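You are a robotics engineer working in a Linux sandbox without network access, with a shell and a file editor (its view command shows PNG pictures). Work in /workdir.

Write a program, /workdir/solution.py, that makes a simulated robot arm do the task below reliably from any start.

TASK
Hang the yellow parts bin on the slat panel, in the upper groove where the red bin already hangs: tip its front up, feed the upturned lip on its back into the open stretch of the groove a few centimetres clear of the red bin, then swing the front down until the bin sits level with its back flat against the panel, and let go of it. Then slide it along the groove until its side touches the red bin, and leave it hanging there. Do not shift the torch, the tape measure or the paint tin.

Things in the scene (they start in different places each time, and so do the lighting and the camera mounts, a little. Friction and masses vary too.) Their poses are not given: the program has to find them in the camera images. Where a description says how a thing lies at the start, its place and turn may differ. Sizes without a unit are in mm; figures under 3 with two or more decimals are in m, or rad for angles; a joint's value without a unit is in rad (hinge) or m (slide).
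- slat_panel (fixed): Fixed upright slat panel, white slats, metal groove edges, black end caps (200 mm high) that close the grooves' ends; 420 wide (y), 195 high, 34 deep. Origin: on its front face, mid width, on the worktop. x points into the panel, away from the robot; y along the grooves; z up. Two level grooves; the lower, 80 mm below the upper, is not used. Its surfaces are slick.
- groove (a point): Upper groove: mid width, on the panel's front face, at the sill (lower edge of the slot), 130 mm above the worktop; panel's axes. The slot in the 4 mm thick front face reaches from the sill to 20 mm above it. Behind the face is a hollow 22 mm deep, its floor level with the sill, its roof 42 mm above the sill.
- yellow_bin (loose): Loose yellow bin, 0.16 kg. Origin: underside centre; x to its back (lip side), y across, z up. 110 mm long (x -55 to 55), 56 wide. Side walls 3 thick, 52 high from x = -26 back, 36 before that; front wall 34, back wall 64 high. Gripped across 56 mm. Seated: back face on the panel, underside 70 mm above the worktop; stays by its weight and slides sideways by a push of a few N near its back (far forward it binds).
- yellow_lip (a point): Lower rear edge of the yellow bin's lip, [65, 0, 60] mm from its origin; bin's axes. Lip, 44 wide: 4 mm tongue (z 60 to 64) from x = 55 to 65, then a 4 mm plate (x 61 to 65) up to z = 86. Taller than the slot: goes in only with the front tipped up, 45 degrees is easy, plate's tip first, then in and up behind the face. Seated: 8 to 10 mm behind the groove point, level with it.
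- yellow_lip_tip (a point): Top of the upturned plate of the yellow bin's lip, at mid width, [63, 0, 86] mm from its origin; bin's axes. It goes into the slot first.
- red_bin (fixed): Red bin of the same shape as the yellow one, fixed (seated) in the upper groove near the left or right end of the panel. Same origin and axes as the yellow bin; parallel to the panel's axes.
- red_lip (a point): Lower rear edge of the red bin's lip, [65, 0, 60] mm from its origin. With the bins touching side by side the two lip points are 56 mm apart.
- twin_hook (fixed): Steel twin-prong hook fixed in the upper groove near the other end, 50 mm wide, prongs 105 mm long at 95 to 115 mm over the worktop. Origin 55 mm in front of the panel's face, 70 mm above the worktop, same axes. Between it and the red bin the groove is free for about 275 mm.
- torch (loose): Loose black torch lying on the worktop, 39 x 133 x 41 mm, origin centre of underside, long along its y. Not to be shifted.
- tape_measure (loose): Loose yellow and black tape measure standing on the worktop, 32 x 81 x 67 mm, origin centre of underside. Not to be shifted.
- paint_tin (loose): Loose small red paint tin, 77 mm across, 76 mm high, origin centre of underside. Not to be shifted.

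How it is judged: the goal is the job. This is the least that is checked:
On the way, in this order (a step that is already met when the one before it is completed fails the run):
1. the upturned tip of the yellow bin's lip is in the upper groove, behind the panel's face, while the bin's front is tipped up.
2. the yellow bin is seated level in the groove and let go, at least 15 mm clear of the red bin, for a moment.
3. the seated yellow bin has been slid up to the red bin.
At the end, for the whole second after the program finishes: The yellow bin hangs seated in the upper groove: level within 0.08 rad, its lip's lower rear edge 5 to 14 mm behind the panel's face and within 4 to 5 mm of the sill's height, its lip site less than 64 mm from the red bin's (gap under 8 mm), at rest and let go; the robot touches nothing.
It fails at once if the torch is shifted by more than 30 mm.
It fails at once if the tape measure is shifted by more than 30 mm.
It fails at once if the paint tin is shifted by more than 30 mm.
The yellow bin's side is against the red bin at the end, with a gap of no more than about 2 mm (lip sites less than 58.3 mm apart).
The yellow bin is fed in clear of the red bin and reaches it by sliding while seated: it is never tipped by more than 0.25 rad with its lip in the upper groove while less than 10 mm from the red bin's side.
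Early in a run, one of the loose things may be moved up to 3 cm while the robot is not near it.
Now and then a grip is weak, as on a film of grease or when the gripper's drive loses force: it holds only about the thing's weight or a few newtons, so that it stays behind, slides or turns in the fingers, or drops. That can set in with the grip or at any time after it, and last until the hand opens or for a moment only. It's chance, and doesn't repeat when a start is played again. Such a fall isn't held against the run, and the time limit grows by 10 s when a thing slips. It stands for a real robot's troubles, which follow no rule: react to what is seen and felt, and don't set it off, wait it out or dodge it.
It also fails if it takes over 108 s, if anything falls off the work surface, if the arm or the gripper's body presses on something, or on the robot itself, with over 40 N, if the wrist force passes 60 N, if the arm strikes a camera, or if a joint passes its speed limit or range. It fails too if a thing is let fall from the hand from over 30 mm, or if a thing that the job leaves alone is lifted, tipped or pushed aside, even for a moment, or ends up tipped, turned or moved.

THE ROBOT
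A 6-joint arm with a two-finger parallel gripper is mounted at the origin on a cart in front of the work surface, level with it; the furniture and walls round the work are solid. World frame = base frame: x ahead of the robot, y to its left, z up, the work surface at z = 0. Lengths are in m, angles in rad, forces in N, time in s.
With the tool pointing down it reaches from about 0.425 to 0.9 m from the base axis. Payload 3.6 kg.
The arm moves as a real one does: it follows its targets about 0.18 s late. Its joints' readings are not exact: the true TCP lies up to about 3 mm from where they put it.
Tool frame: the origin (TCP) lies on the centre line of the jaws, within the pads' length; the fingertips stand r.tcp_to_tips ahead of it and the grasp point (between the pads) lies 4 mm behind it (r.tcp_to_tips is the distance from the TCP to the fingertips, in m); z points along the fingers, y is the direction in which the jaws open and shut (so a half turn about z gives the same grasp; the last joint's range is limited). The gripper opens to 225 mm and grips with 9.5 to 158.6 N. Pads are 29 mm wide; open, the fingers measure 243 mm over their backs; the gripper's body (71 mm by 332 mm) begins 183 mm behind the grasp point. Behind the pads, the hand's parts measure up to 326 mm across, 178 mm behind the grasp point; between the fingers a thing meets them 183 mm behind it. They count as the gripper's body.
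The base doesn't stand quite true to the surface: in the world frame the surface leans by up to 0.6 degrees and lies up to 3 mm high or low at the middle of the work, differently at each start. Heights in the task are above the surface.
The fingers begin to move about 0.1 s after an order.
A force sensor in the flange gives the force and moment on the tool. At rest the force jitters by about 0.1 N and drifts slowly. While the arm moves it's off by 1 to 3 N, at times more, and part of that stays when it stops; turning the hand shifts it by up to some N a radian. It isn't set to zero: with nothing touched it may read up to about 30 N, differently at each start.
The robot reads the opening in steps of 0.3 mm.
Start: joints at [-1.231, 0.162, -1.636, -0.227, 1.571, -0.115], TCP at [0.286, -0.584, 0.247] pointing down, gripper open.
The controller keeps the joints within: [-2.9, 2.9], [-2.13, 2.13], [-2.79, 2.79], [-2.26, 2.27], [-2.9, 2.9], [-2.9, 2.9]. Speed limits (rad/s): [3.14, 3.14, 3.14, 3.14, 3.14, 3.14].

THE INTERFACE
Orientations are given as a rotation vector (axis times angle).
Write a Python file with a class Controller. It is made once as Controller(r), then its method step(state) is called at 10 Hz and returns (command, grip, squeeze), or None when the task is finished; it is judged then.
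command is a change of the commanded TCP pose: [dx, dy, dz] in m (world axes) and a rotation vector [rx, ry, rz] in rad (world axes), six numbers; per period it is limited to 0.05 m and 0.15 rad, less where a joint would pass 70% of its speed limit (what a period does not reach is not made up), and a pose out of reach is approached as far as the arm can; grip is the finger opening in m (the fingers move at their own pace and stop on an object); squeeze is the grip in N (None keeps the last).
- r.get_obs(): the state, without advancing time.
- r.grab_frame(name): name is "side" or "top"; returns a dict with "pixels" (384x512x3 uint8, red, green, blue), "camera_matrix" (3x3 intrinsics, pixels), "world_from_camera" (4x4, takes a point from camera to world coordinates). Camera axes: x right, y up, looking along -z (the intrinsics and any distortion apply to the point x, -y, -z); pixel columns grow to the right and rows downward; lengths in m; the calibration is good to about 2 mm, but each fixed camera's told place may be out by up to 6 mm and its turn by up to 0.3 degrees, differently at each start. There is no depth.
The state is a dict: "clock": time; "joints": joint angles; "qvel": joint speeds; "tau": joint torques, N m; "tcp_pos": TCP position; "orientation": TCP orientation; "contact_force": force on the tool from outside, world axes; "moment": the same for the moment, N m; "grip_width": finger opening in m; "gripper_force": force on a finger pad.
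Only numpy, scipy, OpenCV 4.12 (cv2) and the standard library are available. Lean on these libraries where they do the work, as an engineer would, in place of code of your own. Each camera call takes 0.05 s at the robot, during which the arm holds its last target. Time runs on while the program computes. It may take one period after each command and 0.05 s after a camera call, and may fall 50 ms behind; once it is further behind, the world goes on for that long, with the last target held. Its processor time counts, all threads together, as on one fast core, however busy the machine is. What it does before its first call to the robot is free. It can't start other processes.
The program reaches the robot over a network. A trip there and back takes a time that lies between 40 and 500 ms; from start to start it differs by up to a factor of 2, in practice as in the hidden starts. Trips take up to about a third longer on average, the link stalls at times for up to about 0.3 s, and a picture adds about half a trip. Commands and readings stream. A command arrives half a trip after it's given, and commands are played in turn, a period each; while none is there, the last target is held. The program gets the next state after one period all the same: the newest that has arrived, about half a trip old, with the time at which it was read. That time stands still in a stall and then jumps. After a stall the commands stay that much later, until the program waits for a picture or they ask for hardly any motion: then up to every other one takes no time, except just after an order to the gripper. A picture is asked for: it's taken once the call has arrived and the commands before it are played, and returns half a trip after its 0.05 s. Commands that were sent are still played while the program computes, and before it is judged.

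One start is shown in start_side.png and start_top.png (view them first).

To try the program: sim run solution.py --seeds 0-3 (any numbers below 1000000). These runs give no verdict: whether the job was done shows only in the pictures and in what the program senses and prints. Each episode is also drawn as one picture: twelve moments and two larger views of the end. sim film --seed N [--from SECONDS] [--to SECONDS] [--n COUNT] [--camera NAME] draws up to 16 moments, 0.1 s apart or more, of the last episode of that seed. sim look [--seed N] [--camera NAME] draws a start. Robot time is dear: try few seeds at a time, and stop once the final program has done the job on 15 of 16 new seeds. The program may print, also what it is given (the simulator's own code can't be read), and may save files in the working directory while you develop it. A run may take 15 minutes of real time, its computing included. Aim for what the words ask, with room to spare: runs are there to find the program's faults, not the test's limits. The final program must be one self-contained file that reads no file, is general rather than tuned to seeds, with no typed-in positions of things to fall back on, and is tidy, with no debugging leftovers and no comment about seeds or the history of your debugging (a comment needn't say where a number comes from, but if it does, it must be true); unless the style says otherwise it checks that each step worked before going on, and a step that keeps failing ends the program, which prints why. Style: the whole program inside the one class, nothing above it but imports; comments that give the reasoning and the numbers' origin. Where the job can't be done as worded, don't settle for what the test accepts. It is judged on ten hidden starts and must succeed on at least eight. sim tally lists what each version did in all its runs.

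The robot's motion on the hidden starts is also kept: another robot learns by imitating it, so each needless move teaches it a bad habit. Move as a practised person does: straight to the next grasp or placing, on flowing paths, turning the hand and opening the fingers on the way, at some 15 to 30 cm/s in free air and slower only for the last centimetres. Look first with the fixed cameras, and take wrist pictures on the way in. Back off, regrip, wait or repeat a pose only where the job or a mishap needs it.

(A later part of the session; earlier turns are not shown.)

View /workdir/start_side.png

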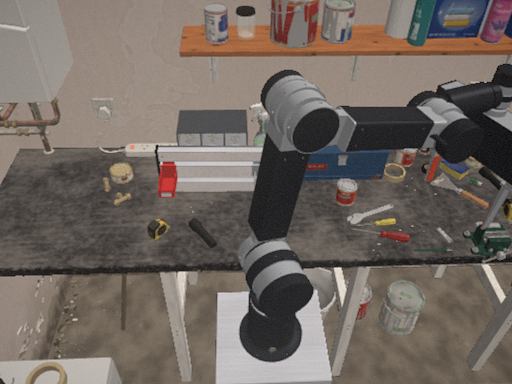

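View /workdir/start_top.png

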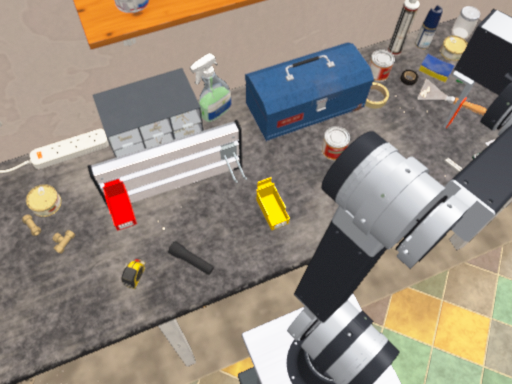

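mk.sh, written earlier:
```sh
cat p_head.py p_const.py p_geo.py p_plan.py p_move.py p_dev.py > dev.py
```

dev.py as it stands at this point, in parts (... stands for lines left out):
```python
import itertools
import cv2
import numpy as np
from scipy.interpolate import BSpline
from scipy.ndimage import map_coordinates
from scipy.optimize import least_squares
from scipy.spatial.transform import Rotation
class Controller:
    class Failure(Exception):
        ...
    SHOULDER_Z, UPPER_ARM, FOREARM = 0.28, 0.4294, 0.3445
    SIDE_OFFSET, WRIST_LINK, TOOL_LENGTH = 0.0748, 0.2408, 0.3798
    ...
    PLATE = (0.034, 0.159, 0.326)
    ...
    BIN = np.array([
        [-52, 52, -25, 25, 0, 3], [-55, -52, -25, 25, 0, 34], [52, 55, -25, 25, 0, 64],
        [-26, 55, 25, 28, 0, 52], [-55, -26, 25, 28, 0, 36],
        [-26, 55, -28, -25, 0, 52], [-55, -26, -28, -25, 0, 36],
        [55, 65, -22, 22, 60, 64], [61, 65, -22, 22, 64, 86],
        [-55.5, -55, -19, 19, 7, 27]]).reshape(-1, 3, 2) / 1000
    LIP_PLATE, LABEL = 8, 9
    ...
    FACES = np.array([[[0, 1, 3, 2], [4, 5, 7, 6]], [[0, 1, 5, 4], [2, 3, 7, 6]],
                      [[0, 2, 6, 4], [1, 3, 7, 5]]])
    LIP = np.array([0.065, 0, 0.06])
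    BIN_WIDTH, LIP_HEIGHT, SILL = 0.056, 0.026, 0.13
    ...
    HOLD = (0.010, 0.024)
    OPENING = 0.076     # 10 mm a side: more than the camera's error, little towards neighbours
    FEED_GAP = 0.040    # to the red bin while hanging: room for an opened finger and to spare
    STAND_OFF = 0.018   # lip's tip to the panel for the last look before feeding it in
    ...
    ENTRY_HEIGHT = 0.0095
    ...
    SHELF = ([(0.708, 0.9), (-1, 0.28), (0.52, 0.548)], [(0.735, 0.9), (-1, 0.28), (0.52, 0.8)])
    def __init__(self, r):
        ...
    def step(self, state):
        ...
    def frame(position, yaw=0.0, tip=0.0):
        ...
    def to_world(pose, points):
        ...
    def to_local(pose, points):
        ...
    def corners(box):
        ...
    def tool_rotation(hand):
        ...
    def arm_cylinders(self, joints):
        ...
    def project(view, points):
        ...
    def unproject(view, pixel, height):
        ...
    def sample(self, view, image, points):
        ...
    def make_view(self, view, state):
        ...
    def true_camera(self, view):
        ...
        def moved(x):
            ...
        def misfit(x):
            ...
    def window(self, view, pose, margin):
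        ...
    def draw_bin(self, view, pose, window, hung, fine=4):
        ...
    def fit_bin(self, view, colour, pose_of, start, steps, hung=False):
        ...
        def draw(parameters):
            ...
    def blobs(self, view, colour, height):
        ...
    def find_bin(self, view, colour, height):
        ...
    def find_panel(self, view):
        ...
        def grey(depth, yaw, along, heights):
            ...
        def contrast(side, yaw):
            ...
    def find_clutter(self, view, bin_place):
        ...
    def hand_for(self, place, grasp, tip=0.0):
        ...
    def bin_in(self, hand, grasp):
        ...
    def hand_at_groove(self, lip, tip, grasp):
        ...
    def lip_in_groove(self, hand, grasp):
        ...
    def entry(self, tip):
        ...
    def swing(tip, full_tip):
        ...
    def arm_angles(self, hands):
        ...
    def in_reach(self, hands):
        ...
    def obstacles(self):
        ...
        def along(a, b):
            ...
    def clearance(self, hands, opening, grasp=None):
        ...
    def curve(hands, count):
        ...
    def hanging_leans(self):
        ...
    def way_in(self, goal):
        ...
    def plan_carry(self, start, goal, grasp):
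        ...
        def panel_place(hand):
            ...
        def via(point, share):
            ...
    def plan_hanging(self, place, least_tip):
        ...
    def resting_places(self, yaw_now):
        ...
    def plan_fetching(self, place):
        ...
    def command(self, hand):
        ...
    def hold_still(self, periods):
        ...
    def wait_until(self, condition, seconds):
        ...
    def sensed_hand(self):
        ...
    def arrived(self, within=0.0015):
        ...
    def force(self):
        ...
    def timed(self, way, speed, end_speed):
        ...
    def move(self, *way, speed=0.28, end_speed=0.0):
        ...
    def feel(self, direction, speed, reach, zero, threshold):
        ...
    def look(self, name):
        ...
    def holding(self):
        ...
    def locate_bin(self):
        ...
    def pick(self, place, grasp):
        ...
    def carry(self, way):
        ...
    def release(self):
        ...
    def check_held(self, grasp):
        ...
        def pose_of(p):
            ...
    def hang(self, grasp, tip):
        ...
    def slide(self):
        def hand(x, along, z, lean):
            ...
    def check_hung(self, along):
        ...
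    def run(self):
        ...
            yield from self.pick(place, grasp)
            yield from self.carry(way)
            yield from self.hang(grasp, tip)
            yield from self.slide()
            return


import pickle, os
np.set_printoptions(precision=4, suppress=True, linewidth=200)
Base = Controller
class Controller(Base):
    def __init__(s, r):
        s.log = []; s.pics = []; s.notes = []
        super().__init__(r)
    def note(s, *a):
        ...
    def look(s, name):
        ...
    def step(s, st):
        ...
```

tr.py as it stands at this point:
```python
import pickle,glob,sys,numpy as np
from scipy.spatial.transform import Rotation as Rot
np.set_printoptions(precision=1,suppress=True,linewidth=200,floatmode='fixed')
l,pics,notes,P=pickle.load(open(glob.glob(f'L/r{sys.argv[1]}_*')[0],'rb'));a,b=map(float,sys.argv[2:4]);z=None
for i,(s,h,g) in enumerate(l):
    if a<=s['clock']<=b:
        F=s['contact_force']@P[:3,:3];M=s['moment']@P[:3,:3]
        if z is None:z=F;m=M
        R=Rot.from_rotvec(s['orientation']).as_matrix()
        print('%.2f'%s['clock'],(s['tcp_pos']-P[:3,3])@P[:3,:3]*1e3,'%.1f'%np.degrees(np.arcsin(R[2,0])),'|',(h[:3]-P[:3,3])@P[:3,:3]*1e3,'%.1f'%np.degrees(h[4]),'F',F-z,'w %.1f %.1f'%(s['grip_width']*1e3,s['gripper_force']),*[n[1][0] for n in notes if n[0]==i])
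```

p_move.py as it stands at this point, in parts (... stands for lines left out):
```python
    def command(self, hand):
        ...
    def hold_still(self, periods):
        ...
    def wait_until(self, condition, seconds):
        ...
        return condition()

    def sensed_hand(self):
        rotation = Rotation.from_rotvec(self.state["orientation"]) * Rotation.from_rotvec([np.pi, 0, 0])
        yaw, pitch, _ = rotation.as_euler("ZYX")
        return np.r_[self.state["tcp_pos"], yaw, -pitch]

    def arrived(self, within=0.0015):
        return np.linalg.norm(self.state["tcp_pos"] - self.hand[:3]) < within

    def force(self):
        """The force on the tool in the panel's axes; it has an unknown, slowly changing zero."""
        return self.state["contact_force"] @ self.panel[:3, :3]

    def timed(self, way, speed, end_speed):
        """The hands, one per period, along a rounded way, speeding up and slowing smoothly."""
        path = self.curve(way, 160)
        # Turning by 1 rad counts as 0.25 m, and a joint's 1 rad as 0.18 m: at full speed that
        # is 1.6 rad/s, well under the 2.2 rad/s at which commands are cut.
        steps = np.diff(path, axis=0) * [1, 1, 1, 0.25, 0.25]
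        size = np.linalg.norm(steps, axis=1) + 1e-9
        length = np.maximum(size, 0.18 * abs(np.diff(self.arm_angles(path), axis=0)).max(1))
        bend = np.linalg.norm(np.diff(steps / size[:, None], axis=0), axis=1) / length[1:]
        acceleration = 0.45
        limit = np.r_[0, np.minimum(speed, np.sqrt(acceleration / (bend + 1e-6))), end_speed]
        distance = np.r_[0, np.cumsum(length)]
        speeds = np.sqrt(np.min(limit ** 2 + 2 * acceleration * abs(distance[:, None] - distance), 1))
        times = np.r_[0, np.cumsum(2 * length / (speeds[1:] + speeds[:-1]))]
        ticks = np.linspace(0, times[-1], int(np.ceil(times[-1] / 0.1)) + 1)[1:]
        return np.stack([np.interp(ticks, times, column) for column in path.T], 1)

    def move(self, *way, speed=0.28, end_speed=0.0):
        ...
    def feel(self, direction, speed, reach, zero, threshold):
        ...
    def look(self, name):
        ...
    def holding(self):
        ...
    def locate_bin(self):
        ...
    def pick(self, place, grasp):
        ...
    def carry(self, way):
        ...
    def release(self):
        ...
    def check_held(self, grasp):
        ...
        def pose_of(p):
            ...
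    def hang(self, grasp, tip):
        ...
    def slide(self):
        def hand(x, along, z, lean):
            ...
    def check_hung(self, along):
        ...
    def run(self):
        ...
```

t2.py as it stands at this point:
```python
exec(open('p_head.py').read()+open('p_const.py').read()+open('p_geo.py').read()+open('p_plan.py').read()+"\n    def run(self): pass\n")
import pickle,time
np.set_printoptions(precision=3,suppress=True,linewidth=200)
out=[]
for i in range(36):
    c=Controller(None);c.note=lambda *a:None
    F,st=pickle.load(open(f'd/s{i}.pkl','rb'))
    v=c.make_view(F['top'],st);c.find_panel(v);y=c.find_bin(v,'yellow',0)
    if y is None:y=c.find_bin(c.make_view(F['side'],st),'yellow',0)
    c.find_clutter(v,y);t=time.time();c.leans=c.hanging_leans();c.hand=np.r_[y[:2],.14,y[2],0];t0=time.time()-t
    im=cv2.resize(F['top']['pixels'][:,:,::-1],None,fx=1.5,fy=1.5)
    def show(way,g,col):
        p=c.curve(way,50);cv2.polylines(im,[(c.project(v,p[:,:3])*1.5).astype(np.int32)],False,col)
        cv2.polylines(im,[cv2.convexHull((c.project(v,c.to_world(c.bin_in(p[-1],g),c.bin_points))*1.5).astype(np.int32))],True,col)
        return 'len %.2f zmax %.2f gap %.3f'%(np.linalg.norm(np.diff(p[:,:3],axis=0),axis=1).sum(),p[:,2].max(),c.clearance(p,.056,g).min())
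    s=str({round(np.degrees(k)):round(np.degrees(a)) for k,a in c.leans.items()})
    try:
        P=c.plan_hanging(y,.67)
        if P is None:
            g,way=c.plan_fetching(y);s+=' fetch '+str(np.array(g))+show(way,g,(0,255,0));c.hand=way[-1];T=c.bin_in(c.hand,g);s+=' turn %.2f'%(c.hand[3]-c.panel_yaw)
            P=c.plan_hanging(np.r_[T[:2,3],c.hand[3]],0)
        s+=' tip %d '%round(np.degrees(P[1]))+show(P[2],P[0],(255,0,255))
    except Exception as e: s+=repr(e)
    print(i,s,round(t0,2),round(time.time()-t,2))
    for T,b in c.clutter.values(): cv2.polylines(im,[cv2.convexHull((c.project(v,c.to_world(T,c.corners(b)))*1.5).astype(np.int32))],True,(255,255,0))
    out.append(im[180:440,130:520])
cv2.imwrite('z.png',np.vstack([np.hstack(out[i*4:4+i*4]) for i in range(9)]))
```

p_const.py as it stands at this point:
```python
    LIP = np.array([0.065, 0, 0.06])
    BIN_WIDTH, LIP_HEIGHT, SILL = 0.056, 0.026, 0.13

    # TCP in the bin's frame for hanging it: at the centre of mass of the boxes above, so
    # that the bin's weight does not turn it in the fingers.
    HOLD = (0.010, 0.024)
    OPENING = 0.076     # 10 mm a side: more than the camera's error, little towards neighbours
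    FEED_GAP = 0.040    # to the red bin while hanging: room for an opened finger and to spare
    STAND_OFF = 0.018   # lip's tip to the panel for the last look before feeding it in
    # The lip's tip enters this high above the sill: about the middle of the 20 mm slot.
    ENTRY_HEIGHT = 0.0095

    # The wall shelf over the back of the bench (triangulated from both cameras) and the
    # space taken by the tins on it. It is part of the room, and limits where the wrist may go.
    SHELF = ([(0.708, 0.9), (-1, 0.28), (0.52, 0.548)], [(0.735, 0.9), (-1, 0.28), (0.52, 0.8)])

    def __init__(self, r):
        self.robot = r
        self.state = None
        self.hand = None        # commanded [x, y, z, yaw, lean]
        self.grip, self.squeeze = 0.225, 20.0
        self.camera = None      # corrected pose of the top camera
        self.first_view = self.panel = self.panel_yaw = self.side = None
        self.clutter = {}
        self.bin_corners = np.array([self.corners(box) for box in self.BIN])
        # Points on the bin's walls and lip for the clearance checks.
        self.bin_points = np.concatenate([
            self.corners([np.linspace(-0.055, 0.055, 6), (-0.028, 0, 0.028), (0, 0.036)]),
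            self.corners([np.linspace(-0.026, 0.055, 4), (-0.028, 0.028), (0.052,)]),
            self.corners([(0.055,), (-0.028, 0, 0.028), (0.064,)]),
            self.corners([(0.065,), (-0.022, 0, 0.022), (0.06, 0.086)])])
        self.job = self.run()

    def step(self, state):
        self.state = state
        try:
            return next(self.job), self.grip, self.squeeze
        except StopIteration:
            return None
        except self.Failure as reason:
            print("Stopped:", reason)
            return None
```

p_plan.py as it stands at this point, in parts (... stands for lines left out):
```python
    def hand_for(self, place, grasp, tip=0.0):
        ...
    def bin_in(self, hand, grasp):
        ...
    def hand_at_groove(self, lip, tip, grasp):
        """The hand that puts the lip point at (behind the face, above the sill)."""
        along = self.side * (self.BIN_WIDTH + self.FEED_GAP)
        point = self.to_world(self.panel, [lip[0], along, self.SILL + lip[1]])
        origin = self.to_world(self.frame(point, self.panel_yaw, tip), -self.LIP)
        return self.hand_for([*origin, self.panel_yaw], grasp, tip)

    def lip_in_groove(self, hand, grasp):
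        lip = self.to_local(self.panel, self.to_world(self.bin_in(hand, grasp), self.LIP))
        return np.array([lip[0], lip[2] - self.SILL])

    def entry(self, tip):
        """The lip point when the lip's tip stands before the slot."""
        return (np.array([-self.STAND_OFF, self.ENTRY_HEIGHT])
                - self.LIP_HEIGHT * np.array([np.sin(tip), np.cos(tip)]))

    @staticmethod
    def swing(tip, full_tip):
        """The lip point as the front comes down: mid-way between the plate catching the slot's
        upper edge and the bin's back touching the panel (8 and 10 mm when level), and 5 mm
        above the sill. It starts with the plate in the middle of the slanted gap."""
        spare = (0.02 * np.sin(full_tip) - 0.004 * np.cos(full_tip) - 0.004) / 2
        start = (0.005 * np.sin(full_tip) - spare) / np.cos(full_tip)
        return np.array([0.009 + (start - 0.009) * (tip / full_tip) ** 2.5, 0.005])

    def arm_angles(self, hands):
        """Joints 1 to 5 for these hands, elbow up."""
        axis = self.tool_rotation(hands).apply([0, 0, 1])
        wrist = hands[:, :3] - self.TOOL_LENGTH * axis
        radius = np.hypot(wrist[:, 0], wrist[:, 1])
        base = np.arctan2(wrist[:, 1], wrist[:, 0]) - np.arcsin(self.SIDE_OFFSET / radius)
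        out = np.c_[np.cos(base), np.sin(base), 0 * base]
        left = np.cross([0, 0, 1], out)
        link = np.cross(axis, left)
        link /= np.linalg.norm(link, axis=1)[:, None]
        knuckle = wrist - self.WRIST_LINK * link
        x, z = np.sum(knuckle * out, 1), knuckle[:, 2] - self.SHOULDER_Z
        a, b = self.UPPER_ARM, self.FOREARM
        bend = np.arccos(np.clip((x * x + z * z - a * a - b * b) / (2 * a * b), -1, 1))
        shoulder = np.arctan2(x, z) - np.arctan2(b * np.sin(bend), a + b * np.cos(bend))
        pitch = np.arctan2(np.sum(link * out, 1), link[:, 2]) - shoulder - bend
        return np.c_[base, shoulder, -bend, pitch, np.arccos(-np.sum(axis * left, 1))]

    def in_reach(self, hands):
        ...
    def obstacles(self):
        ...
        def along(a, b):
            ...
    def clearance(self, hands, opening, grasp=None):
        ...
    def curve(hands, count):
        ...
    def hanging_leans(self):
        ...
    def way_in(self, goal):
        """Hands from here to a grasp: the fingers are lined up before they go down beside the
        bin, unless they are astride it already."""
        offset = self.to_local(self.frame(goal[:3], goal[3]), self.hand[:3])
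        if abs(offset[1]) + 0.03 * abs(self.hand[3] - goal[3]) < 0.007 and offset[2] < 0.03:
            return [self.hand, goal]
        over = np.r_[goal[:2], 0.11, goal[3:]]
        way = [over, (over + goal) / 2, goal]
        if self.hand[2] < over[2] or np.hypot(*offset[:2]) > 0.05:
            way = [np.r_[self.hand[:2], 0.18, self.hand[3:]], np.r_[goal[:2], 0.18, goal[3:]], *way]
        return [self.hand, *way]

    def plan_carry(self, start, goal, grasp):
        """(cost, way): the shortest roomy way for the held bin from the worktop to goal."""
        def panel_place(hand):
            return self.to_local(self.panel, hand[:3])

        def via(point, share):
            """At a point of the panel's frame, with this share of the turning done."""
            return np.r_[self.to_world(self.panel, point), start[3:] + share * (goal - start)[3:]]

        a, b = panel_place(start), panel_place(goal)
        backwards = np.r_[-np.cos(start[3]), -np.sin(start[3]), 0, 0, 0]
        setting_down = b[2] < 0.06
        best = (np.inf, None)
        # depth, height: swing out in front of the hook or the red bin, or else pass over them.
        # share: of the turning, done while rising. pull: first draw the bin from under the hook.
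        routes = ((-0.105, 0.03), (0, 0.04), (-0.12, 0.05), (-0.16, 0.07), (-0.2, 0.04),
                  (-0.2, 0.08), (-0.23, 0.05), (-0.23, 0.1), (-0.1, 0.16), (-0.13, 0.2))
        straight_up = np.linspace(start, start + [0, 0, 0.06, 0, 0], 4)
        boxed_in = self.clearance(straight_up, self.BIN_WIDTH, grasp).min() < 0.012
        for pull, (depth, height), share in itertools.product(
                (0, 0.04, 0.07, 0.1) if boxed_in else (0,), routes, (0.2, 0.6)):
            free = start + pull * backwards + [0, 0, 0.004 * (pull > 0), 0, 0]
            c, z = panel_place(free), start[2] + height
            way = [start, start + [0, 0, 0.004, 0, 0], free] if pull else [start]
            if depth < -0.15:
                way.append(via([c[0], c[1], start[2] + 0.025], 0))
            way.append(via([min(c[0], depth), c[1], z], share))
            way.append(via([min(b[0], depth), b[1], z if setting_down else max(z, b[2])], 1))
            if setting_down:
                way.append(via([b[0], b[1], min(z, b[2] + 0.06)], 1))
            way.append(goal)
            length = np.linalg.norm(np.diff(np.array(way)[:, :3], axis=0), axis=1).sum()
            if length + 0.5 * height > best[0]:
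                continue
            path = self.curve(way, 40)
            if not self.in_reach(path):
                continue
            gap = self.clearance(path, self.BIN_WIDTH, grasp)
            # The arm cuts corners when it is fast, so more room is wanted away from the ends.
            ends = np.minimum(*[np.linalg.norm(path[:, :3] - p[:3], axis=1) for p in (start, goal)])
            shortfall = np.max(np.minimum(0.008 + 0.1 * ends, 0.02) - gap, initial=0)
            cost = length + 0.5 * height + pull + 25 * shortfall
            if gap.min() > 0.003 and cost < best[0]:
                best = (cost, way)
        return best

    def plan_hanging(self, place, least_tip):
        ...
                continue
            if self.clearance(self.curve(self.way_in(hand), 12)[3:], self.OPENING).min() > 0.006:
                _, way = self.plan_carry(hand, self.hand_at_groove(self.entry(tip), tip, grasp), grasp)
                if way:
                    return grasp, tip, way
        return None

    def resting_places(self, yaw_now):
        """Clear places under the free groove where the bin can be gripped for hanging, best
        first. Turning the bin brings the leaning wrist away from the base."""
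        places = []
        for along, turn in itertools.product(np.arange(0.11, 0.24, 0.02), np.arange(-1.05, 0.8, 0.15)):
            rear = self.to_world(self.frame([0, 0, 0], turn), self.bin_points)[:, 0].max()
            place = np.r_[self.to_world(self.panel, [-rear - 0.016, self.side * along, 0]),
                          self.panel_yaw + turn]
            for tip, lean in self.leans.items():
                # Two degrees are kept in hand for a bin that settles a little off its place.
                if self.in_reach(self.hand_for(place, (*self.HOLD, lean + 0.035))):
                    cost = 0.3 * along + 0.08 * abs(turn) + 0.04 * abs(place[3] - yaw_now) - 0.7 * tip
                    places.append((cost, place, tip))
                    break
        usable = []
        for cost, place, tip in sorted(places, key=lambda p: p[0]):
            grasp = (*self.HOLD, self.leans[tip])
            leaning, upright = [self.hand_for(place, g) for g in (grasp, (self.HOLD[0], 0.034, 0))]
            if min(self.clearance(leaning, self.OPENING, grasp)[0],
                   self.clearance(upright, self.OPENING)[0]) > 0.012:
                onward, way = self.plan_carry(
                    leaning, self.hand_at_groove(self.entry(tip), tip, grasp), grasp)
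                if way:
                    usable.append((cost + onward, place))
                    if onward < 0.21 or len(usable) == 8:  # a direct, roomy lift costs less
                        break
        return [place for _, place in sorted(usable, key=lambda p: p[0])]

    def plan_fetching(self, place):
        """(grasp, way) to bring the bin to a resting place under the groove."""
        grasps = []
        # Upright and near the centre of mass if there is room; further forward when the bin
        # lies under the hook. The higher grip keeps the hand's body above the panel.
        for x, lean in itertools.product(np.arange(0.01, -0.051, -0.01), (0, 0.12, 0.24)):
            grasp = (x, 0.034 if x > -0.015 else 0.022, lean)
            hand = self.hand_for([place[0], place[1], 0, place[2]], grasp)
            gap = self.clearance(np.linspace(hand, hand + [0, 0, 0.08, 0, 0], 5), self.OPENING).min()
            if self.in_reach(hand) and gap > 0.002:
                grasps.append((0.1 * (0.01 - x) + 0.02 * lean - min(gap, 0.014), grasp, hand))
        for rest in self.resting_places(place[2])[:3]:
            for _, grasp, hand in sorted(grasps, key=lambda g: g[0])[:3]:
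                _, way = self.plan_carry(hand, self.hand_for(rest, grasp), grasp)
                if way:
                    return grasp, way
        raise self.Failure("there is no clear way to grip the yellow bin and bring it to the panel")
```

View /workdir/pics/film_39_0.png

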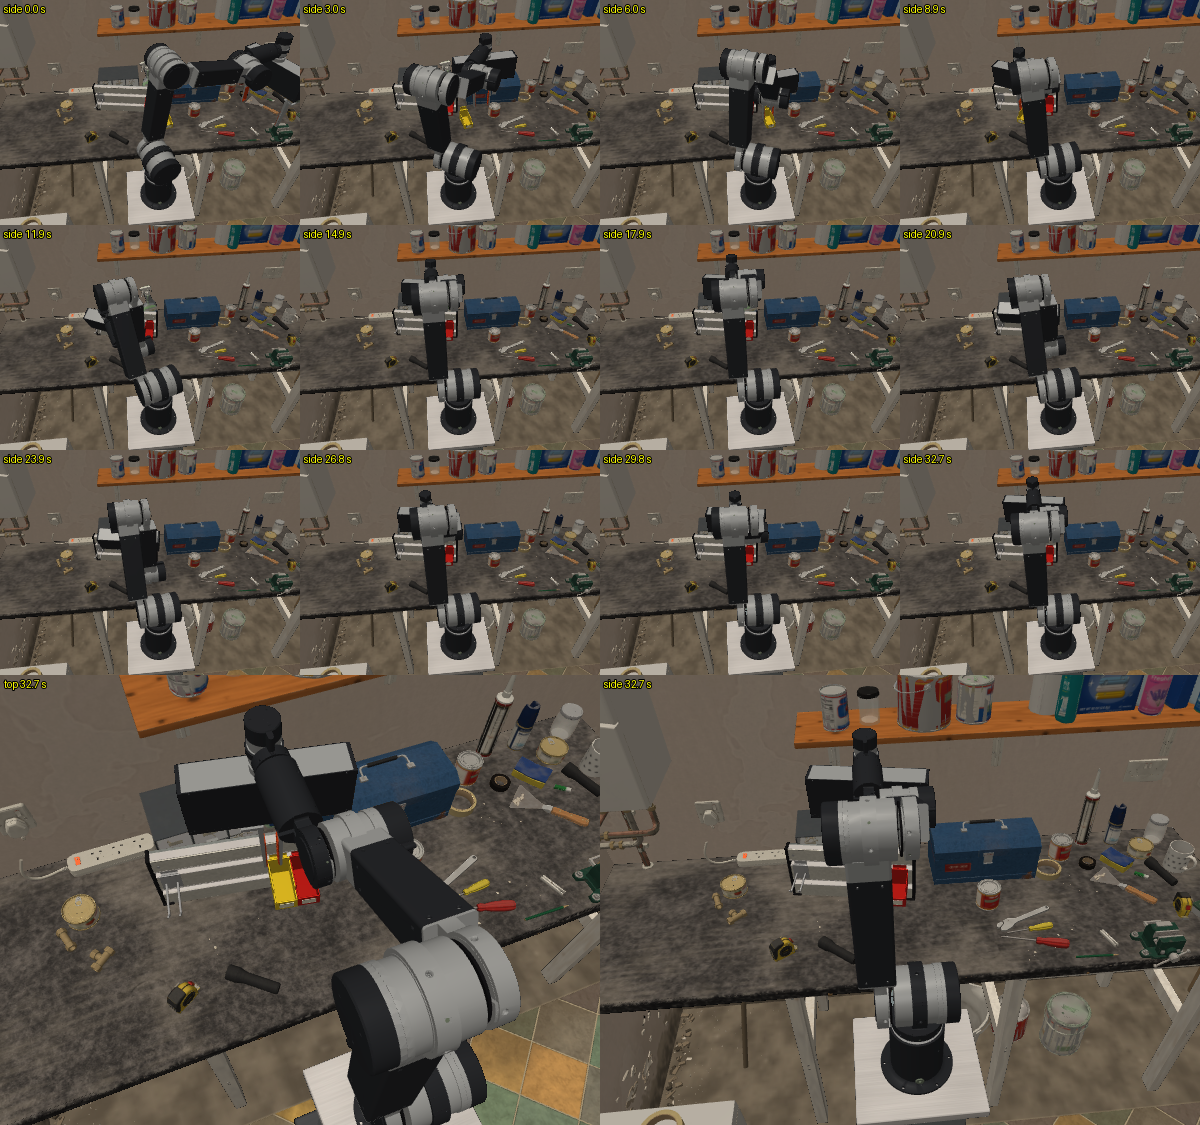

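```bash
cd /workdir; cat > jt.py <<'E'
import pickle,glob,sys,numpy as np,cv2
exec(open('dev.py').read().split('import pickle, os')[0])
l,pics,notes,P=pickle.load(open(glob.glob(f'L/r{sys.argv[1]}_*')[0],'rb'))
c=Controller(None);H=np.array([x[1] for x in l]);Q=c.arm_angles(H);M=np.array([x[0]['joints'][:5] for x in l]);t=np.array([x[0]['clock'] for x in l])
D=float(sys.argv[2]);i=np.arange(len(l))
im=np.full((1250,1900,3),255,np.uint8)
for j in range(5):
    e=M[:,j]-np.interp(i-D,i,Q[:,j]);v=np.interp(i-D,i,np.gradient(Q[:,j]))*10;y0=125+250*j
    cv2.line(im,(0,y0),(1900,y0),(180,180,180))
    for s in(-50,50):cv2.line(im,(0,y0+s),(1900,y0+s),(230,230,230))
    cv2.polylines(im,[np.c_[i*1900/len(l),y0-np.clip(e*1e4,-120,120)].astype(np.int32)],False,(0,0,255),2)
    cv2.polylines(im,[np.c_[i*1900/len(l),y0-np.clip(v*200,-120,120)].astype(np.int32)],False,(255,0,0))
for n,a in notes: cv2.putText(im,a[0],(int(n*1900/len(l)),15),0,.5,(0,0,0));cv2.line(im,(int(n*1900/len(l)),0),(int(n*1900/len(l)),1250),(200,230,200))
cv2.imwrite('z.png',im)
E
python3 jt.py 1 4
```

View /workdir/z.png

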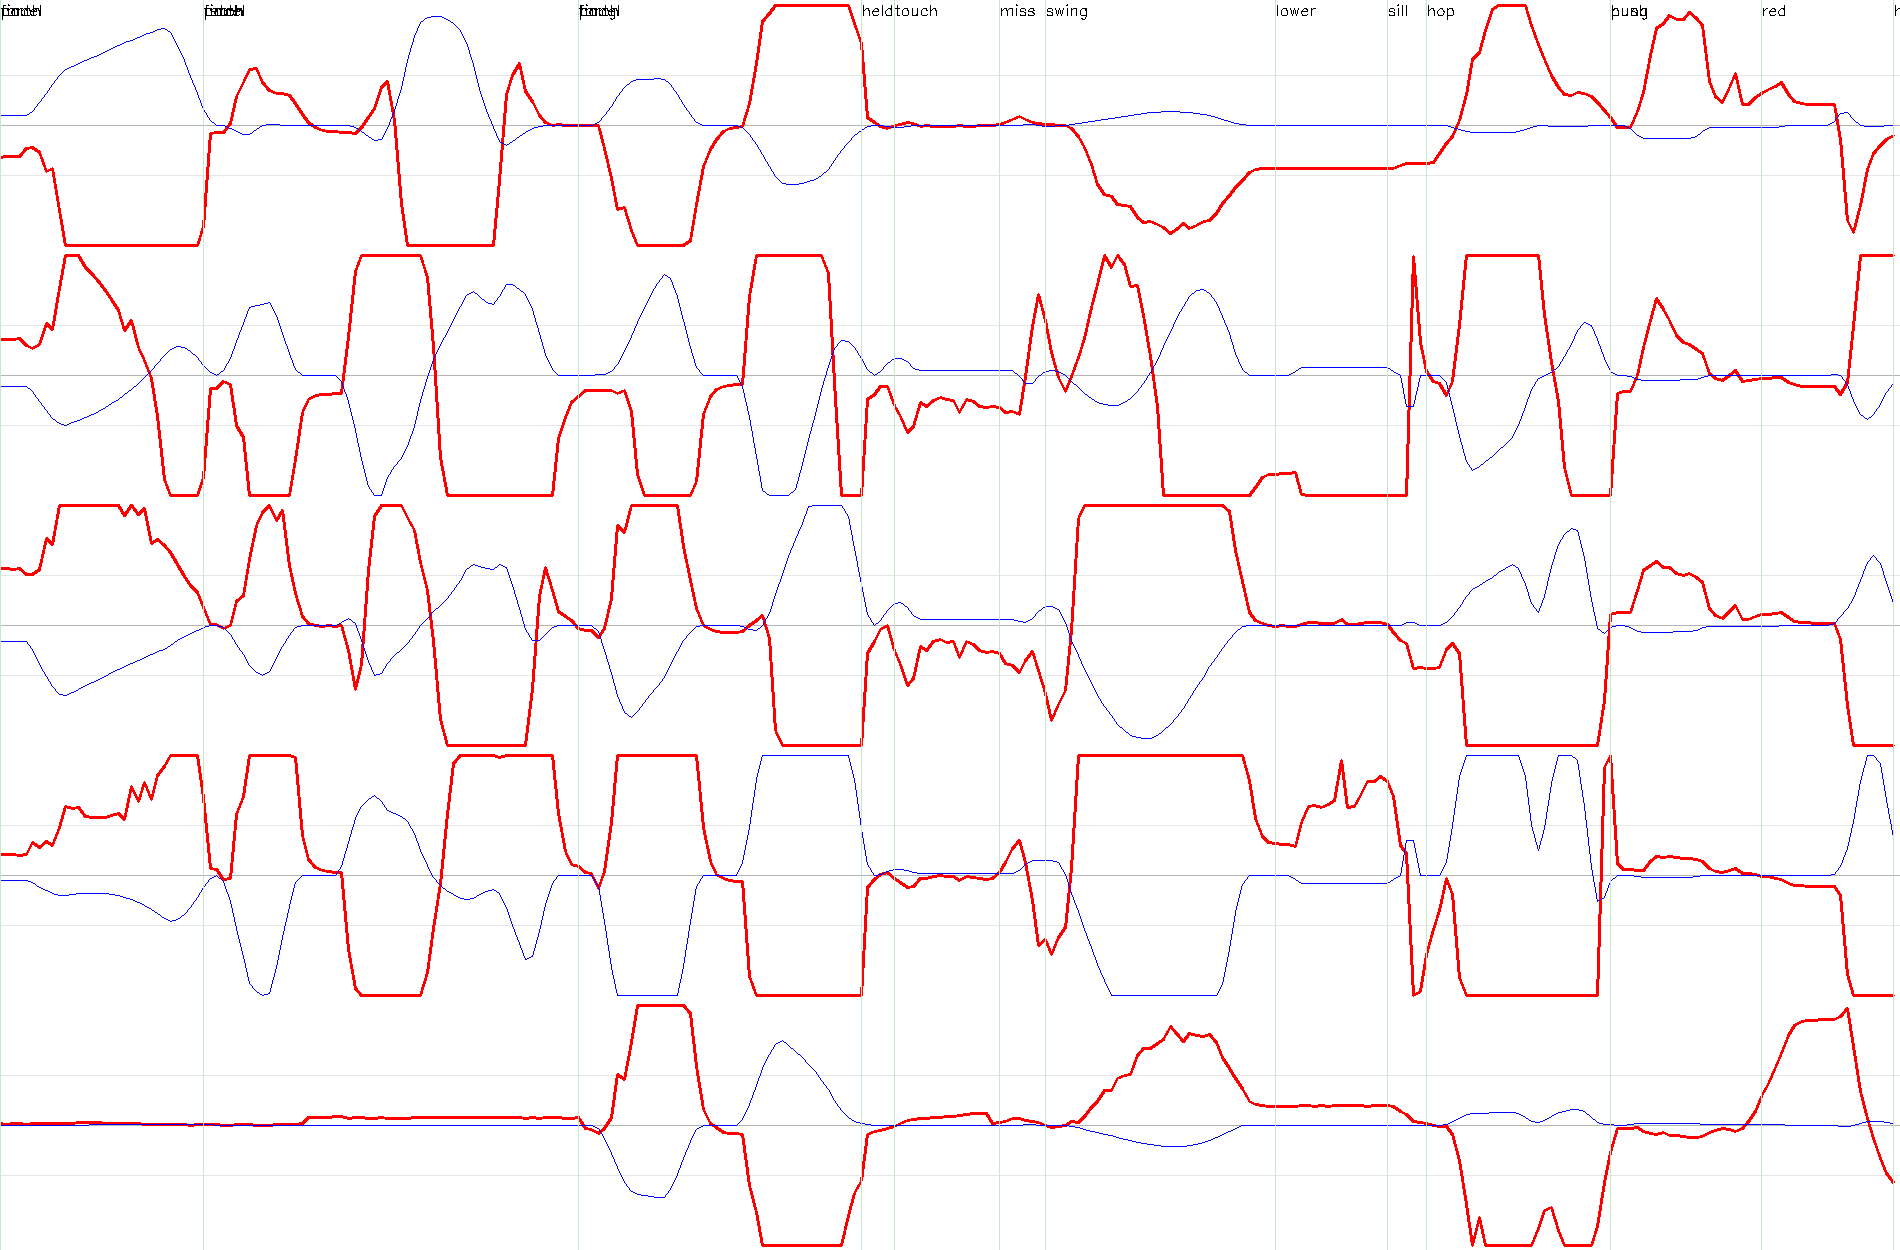

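```bash
cd /workdir; python3 - <<'E'
s=open('p_move.py').read()
a=s.index("    def arrived(");b=s.index("    def timed(")
s=s[:a]+s[b:]
a=s.index("    def feel(");b=s.index("    def look(")
s=s[:a]+s[b:]
s=s[:s.index("    def pick(")]
s+='''    def lookout_for(self, place):
        """A hand on the way in to the bin, from which the top camera sees both in full."""
        return np.r_[place[0] + 0.01, place[1] - 0.045, 0.145, np.clip(place[2], -0.8, 0.8), 0]

    def search(self):
        """The yellow bin's place; if the arm hides it, the hand stands aside for another look."""
        yield from self.hold_still(2)
        place = self.locate_bin()
        if place is None:
            aside = np.r_[0.42, -0.36, 0.2, -0.4, 0]
            yield from self.move(np.r_[self.hand[:2], 0.22, self.hand[3:]], aside)
            yield from self.hold_still(2)
            place = self.locate_bin()
        if place is None:
            raise self.Failure("the yellow bin is not to be seen standing upright on the worktop")
        return place

    def withdraw(self):
        """After a mishap: open the fingers and take the empty hand up, upright, to look again."""
        self.grip = self.OPENING
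        x, y, z = self.to_local(self.panel, self.hand[:3])
        yield from self.move(np.r_[self.to_world(self.panel, [min(x, -0.09), y, max(z, 0.18)]),
                                   self.hand[3], 0], speed=0.2)

    def pick(self, place, grasp):
        """Grip the bin; true if the fingers stop at its width."""
        hand = self.hand_for([place[0], place[1], 0, place[2]], grasp)
        yield from self.move(*self.way_in(hand)[1:], speed=0.22)
        yield from self.hold_still(1)
        self.grip, self.squeeze = 0.0, self.FIRM
        yield from self.wait_until(lambda: self.state["gripper_force"] > 0.5 * self.FIRM
                                   and self.state["grip_width"] < self.BIN_WIDTH + 0.003, 1.6)
        self.note("gripped", self.state["grip_width"], self.state["gripper_force"])
        return self.holding()

    def carry(self, hands):
        """Pass through these hands with the bin; false as soon as the fingers are empty."""
        for hand in hands:
            if not self.holding():
                self.note("LOST")
                return False
            yield self.command(hand)
        return self.holding()

    def release(self):
        """Open the fingers once the lagging arm has arrived, and give them time to move."""
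        yield from self.hold_still(2)
        self.grip = self.OPENING
        yield from self.hold_still(2)

    def set_down(self, way, speed):
        """Carry the bin to the worktop and let go. The worktop's height there is known to a
        few millimetres, so the grip is eased first and yields if the bin lands early."""
        hands = self.timed(way, speed, 0.0)
        landing = np.argmax(np.linalg.norm(hands[:, :3] - way[-1][:3], axis=1) < 0.03)
        if not (yield from self.carry(hands[:landing])):
            return False
        self.squeeze = self.LIGHT
        if not (yield from self.carry(hands[landing:])):
            return False
        yield from self.release()
        return True

    def put_back(self, way, grasp):
        """The bin has moved in the fingers: stand it under the groove (or failing that, where
        it came from) to grip it afresh. The worktop levels it as it lands."""
        for rest in self.resting_places(self.hand[3], grasp[2]):
            _, nearer = self.plan_carry(self.hand_for(rest, grasp), self.hand, grasp)
            if nearer:
                way = nearer
                break
        if (yield from self.set_down([self.hand, *way[-2::-1]], 0.1)):
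            yield from self.move(np.r_[self.hand[:2], 0.04, self.hand[3], 0])
        else:
            yield from self.withdraw()

    def held_error(self, grasp, lip_inside):
        """How the top camera sees the held bin, against where the hand should have it: the
        lip's shift (into the panel, up) as far as it shows across the line of sight, and the
        extra tip. None if the bin is not there at all."""
        yield from self.hold_still(2)
        view = self.look("top")
        expected = self.bin_in(self.sensed_hand(), grasp)
        lip = self.to_world(expected, self.LIP)
        ray = (lip - view["world_from_camera"][:3, 3]) @ self.panel[:3, :3]
        across = np.array([-ray[2], 0, ray[0]]) / np.hypot(ray[0], ray[2])

        def pose_of(p):
            return (self.frame(self.panel[:3, :3] @ (p[0] * across + [0, p[1], 0]))
                    @ expected @ self.frame(self.LIP, 0, p[2]) @ self.frame(-self.LIP))

        (shift, lateral, tip), in_sight, agreed, _ = self.fit_bin(
            view, "yellow", pose_of, np.zeros(3), np.array([0.001, 0.001, 0.02]), lip_inside)
        self.note("held", np.array([shift, lateral, tip]), in_sight, agreed)
        return (shift * across[::2], tip) if agreed > 0.7 and self.holding() else None

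    def hang(self, grasp, tip, way):
        """Carry the gripped bin to the slot, feed the lip in, swing the front down and let go.
        True if that went through; otherwise the hand is left empty, ready for another look."""
        if not (yield from self.carry(self.timed(way, 0.25, 0.0))):
            yield from self.withdraw()
            return False
        error = yield from self.held_error(grasp, False)
        # A few millimetres come from the worktop's height and the arm's own error, and are
        # corrected. More than that is a slip, whose depth the camera cannot tell.
        if error is None or np.linalg.norm(error[0]) > 0.0045 or abs(error[1]) > 0.06:
            self.note("SLIP")
            yield from self.put_back(way, grasp)
            return False
        miss = error[0]

        # In along the plate's own slant. With a moderate grip the bin yields to the slot's
        # edges, where the stiff arm would press on for as long as the link delays the news.
        self.squeeze = self.MODERATE
        before = self.hand
        inside = self.hand_at_groove(self.swing(tip, tip) - miss, tip, grasp)
        self.note("feed")
        yield from self.carry(self.timed([before, inside], 0.028, 0.0))
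        error = yield from self.held_error(grasp, True)
        if not self.holding():
            yield from self.withdraw()
            return False
        # A lip that struck the face has stayed some 2 cm behind.
        if error is None or np.linalg.norm(error[0] - miss) > 0.008:
            self.note("MISSED")
            yield from self.move(before, speed=0.04)
            yield from self.put_back(way, grasp)
            return False

        # The miss came from tipping the bin about a slightly wrong point, so it fades as the
        # bin is levelled. The lightest grip lets the panel square the bin up at the end.
        self.note("swing")
        angles = tip * (1 + np.cos(np.linspace(0, np.pi, 27)[1:])) / 2
        hands = [self.hand_at_groove(self.swing(a, tip) - miss * a / tip, a, grasp) for a in angles]
        yield from self.carry(hands[:15])
        self.squeeze = self.LIGHT
        if not (yield from self.carry(hands[15:])):
            yield from self.withdraw()
            return False
        yield from self.hold_still(1)
        self.note("release")
        yield from self.release()
        return True

    def hung_gap(self, gap):
        """The gap to the red bin of a yellow bin that hangs seated about this far from it, as
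        the top camera sees it; None if none hangs there."""
        yield from self.hold_still(2)
        (depth, gap), in_sight, agreed, _ = self.fit_bin(
            self.look("top"), "yellow",
            lambda p: self.panel @ self.frame([p[0] - 0.055, self.side * (self.BIN_WIDTH + p[1]), 0.07]),
            [0, gap], np.array([0.001, 0.001]), True)
        self.note("hung", depth, gap, in_sight, agreed)
        return gap if agreed > 0.7 and abs(depth) < 0.007 else None

    def pusher(self, gap, height):
        """The hand, nearly shut and nearly upright, with the inside of one finger against the
        outer wall of a bin hanging at this gap, and the other finger in the bin. The pad
        reaches to 1 cm from the bin's back, where a push does not make it bind."""
        along = 1.5 * self.BIN_WIDTH + gap - self.PUSH_OPENING / 2
        return np.r_[self.to_world(self.panel, [-0.028, self.side * along, 0.07 + height]),
                     self.panel_yaw, 0.1]

    def straddle(self, gap):
        """Hop over the bin's walls, closing the fingers on the way, to 6 mm from pushing it."""
        over = self.pusher(gap + 0.006, 0.086)
        way = [self.hand, over, self.pusher(gap + 0.006, 0.038)]
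        if self.hand[2] < over[2] - 0.01:
            way.insert(1, np.r_[self.hand[:2], over[2], self.hand[3], (self.hand[4] + over[4]) / 2])
        for hand in self.timed(way, 0.18, 0.0):
            if hand[2] > over[2] - 0.01:
                self.grip, self.squeeze = self.PUSH_OPENING, self.LIGHT
            yield self.command(hand)

    def slide(self):
        """Push the bin up to the red one and leave it; true if it was felt to arrive. With the
        lightest grip the finger itself gives way at 19 N."""
        self.note("push")
        yield from self.move(self.pusher(0.006, 0.038), speed=0.06, end_speed=0.015)
        for press in (0.003, 0.006, 0.009):
            yield from self.move(self.pusher(-press, 0.038), speed=0.015)
            # Sliding loads the pad with about 0.5 N.
            arrived = yield from self.wait_until(lambda: self.state["gripper_force"] > 2, 1.1)
            if arrived:
                break
        self.note("red", arrived, press)
        # Off the wall before rising, or the pad would lift the bin.
        yield from self.move(self.pusher(0.008, 0.038), self.pusher(0.01, 0.038),
                             self.pusher(0.01, 0.1), speed=0.15)
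        return arrived

    def get_bin_hung(self):
        """Until the bin hangs, with the fingers astride its outer wall: look, grip, and either
        hang it or, if it cannot be gripped for that where it lies, bring it to the panel."""
        at_panel = False
        for _ in range(8):
            place = yield from self.search()
            self.leans = self.hanging_leans()
            # A flatter, tighter feed is only accepted from a place right under the groove.
            plan = self.plan_hanging(place, 0 if at_panel else np.radians(38))
            grasp, tip, way = plan or self.plan_fetching(place)
            self.note("plan", np.array(grasp), tip)
            if not (yield from self.pick(place, grasp)):
                at_panel = False
                yield from self.withdraw()
            elif plan is None:
                at_panel = yield from self.set_down(way, 0.25)
                if not at_panel:
                    yield from self.withdraw()
            elif (yield from self.hang(grasp, tip, way)):
                yield from self.straddle(self.FEED_GAP)
                if (yield from self.hung_gap(self.FEED_GAP)) is not None:
                    return
                at_panel = False
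                yield from self.move(self.pusher(self.FEED_GAP + 0.006, 0.1), speed=0.15)
                yield from self.withdraw()
            else:
                # A bin that left the fingers with its lip in has swung down by itself.
                at_panel = self.hand[2] < 0.06
                gap = None if at_panel else (yield from self.hung_gap(self.FEED_GAP))
                if gap is not None:
                    yield from self.straddle(gap)
                    return
        raise self.Failure("the yellow bin could not be hung in eight grips")

    def run(self):
        self.hand = self.sensed_hand()
        place = self.locate_bin()
        self.grip = self.OPENING
        if place is not None:
            # The bin may yet be moved, so it is looked at again from just short of it.
            lookout = self.lookout_for(place)
            yield from self.move(np.r_[(self.hand[:2] + 2 * lookout[:2]) / 3, 0.19, lookout[3:]], lookout)
        yield from self.get_bin_hung()
        for _ in range(3):
            felt = yield from self.slide()
            gap = yield from self.hung_gap(0.0)
            if gap is None:
                raise self.Failure("the yellow bin is not to be seen hanging by the red one")
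            if felt and gap < 0.002:
                print("The yellow bin hangs against the red one.")
                return
            yield from self.straddle(max(gap, 0.0))
        yield from self.move(self.pusher(gap + 0.006, 0.1), speed=0.15)
        raise self.Failure("the yellow bin will not slide up to the red one")
'''
open('p_move.py','w').write(s)

s=open('p_const.py').read()
a=s.index("    STAND_OFF");b=s.index("\n    # The wall shelf")
s=s[:a]+'''    STAND_OFF = 0.014   # lip's tip to the panel for the last look before feeding it in
    PUSH_OPENING = 0.026  # one finger outside the bin, the other well within its 50 mm
    FIRM, MODERATE, LIGHT = 40.0, 18.0, 9.5  # grips: carrying, feeding in, yielding (the least)
'''+s[b:]
s=s.replace("self.side = None","self.side = self.leans = None")
open('p_const.py','w').write(s)

s=open('p_plan.py').read()
a=s.index("    def entry(");b=s.index("    def arm_angles")
s=s[:a]+'''    def entry(self, tip):
        """The lip point when the lip's tip stands before the slot, in line with its way in."""
        inside, slant = self.swing(tip, tip), np.array([np.sin(tip), np.cos(tip)])
        return inside - slant * (self.LIP_HEIGHT + (inside[0] + self.STAND_OFF) / slant[0])

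    @staticmethod
    def swing(tip, full_tip):
        """The lip point as the front comes down. It starts 5 mm above the sill with the plate
        in the middle of the slanted gap, keeps about mid-way between the plate catching the
        slot's upper edge and the bin's back touching the panel, and ends seated on the sill."""
        spare = (0.02 * np.sin(full_tip) - 0.004 * np.cos(full_tip) - 0.004) / 2
        start = (0.005 * np.sin(full_tip) - spare) / np.cos(full_tip)
        return np.array([0.008 + (start - 0.008) * (tip / full_tip) ** 2.5,
                         0.005 * min(1, 2 * tip / full_tip)])

'''+s[b:]
a=s.index("    def lip_in_groove");b=s.index("    def entry(")
s=s[:a]+s[b:]
a=s.index("        over = np.r_[goal[:2], 0.11");b=s.index("    def plan_carry")
s=s[:a]+'''        # Further off, or still low, the tips must first be above the red bin and the hook.
        height = 0.145 if self.hand[2] > 0.14 and np.hypot(*offset[:2]) < 0.12 else 0.18
        rise = [np.r_[self.hand[:2], height, self.hand[3:]]] if self.hand[2] < 0.14 else []
        return [self.hand, *rise, np.r_[goal[:2], height, goal[3:]],
                np.r_[goal[:2], 0.1, goal[3:]], goal]

'''+s[b:]
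s=s.replace("def resting_places(self, yaw_now):","def resting_places(self, yaw_now, least_lean=0.0):").replace("if self.in_reach(self.hand_for(place, (*self.HOLD, lean + 0.035))):","if lean >= least_lean and self.in_reach(\n                        self.hand_for(place, (*self.HOLD, lean + 0.035))):")
s=s.replace("                    return grasp, way\n        raise","                    return grasp, 0.0, way\n        raise").replace('"""(grasp, way) to bring','"""(grasp, no tip, way) to bring')
open('p_plan.py','w').write(s)
E
sed -i 's/g,way=c.plan_f/g,_,way=c.plan_f/; s/np.r_\[y\[:2\],.14,y\[2\],0\]/np.r_[y[0]+.01,y[1]-.045,.145,y[2],0]/' t2.py; python3 t2.py | cut -d'}' -f2 | grep -v 'gap 0.01. 0.0' ; sh mk.sh; sim run dev.py --seeds 5,8,21
```

```text
 fetch [-0.04   0.022  0.   ]len 0.46 zmax 0.12 gap 0.007 turn -0.30 tip 45 len 0.14 zmax 0.12 gap 0.005 0.02 0.68
 fetch [-0.02   0.022  0.   ]len 0.41 zmax 0.05 gap 0.004 turn -0.30 tip 42 len 0.09 zmax 0.11 gap 0.007 0.02 0.48
 fetch [-0.05   0.022  0.   ]len 0.15 zmax 0.05 gap 0.010 turn 0.15 tip 36 len 0.11 zmax 0.10 gap 0.009 0.02 0.34
 fetch [0.01  0.034 0.   ]len 0.55 zmax 0.11 gap 0.009 turn 0.00 tip 42 len 0.10 zmax 0.11 gap 0.007 0.02 0.38
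seed 5: ran (27.82 s, 0.74 s of it while the program computed)
  peaks (forces smoothed over 0.04 s; joint_speed as a share of its limit): {'wrist_N': 24.54, 'joint_speed': 0.44}
  printed:
    0.2 panel [0.5938 0.3771] -0.0856 -1
    0.2 find yellow [ 0.4712 -0.108  -0.2924] 1.0 0.9381 [361, 1378]
    3.6 panel [0.5935 0.379 ] -0.0818 -1
    3.6 find yellow [ 0.4727 -0.1071 -0.2882] 0.9463 0.9405 [303, 1221]
    3.6 plan [0.01  0.034 0.   ] 0.0
    6.1 gripped 0.056 39.9989
    10.2 panel [0.5942 0.3774] -0.0834 -1
    10.2 find yellow [ 0.4723  0.2293 -0.4001] 0.9205 0.962 [314, 1139]
    10.2 plan [0.01   0.024  0.4538] 0.7854
    12.4 gripped 0.056 39.9279
    14.9 held [-0.0014 -0.0017 -0.0023] 0.8959 0.9183
    14.9 feed
    17.4 held [ 0.0027  0.0002 -0.0343] 0.876 0.9053
    17.4 swing
    20.1 release
    22.9 hung -0.0016 0.0411 0.8223 0.9402
    22.9 push
    24.7 red True 0.003
    26.4 hung -0.0016 -0.0 0.9282 0.9264
    The yellow bin hangs against the red one.
    log 2_305
seed 8: ran (27.96 s, 0.74 s of it while the program computed)
  peaks (forces smoothed over 0.04 s; joint_speed as a share of its limit): {'wrist_N': 20.37, 'joint_speed': 0.42}
  printed:
    0.2 panel [0.5849 0.3572] 0.1042 -1
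    0.2 find yellow [ 0.4231 -0.1188 -0.0754] 1.0 0.9417 [339, 1474]
    3.6 panel [0.5802 0.3636] 0.1063 -1
    3.6 find yellow [ 0.435  -0.1083 -0.0765] 0.9846 0.9492 [335, 1451]
    3.6 plan [0.01  0.034 0.   ] 0.0
    6.0 gripped 0.056 37.3073
    10.2 panel [0.5815 0.3598] 0.1062 -1
    10.2 find yellow [ 0.5099  0.2263 -0.3377] 0.7919 0.9488 [237, 856]
    10.2 plan [0.01   0.024  0.4712] 0.7854
    12.5 gripped 0.056 39.9426
    15.1 held [-0.0036 -0.0001 -0.0054] 0.9147 0.9072
    15.1 feed
    17.5 held [ 0.0007  0.0004 -0.038 ] 0.912 0.8906
    17.5 swing
    20.2 release
    23.2 hung -0.0019 0.0409 0.8479 0.9229
    23.2 push
    24.9 red True 0.003
    26.6 hung -0.0016 -0.0001 0.9244 0.9096
    The yellow bin hangs against the red one.
    log 4_25
seed 21: ran (28.91 s, 0.8 s of it while the program computed)
  peaks (forces smoothed over 0.04 s; joint_speed as a share of its limit): {'wrist_N': 25.37, 'joint_speed': 0.43}
  printed:
    0.3 panel [0.6814 0.3404] -0.1485 -1
    0.3 find yellow [ 0.5171 -0.0971 -0.1461] 1.0 0.9338 [364, 1415]
    3.8 panel [0.6702 0.3372] -0.1465 -1
    3.8 find yellow [ 0.5234 -0.1239 -0.1451] 0.8649 0.9268 [299, 1121]
    3.8 plan [0.01  0.034 0.   ] 0.0
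    6.3 gripped 0.056 39.9375
    10.8 panel [0.6695 0.3347] -0.1457 -1
    10.8 find yellow [ 0.564   0.2024 -0.598 ] 0.68 0.9454 [160, 685]
    10.8 plan [0.01   0.024  0.6109] 0.7854
    13.0 gripped 0.056 22.0909
    15.5 held [-0.003   0.0001 -0.0096] 0.8768 0.8877
    15.5 feed
    18.0 held [ 0.0009  0.0012 -0.0298] 0.8517 0.8836
    18.0 swing
    20.7 release
    23.9 hung -0.0011 0.0404 0.7838 0.9016
    23.9 push
    25.7 red True 0.003
    27.5 hung -0.0013 -0.0002 0.9015 0.9082
    The yellow bin hangs against the red one.
    log 3_844
seed 5 drawn, picture: /workdir/pics/film_42_5.png
seed 8 drawn, picture: /workdir/pics/film_42_8.png
seed 21 drawn, picture: /workdir/pics/film_42_21.png
3 run
```

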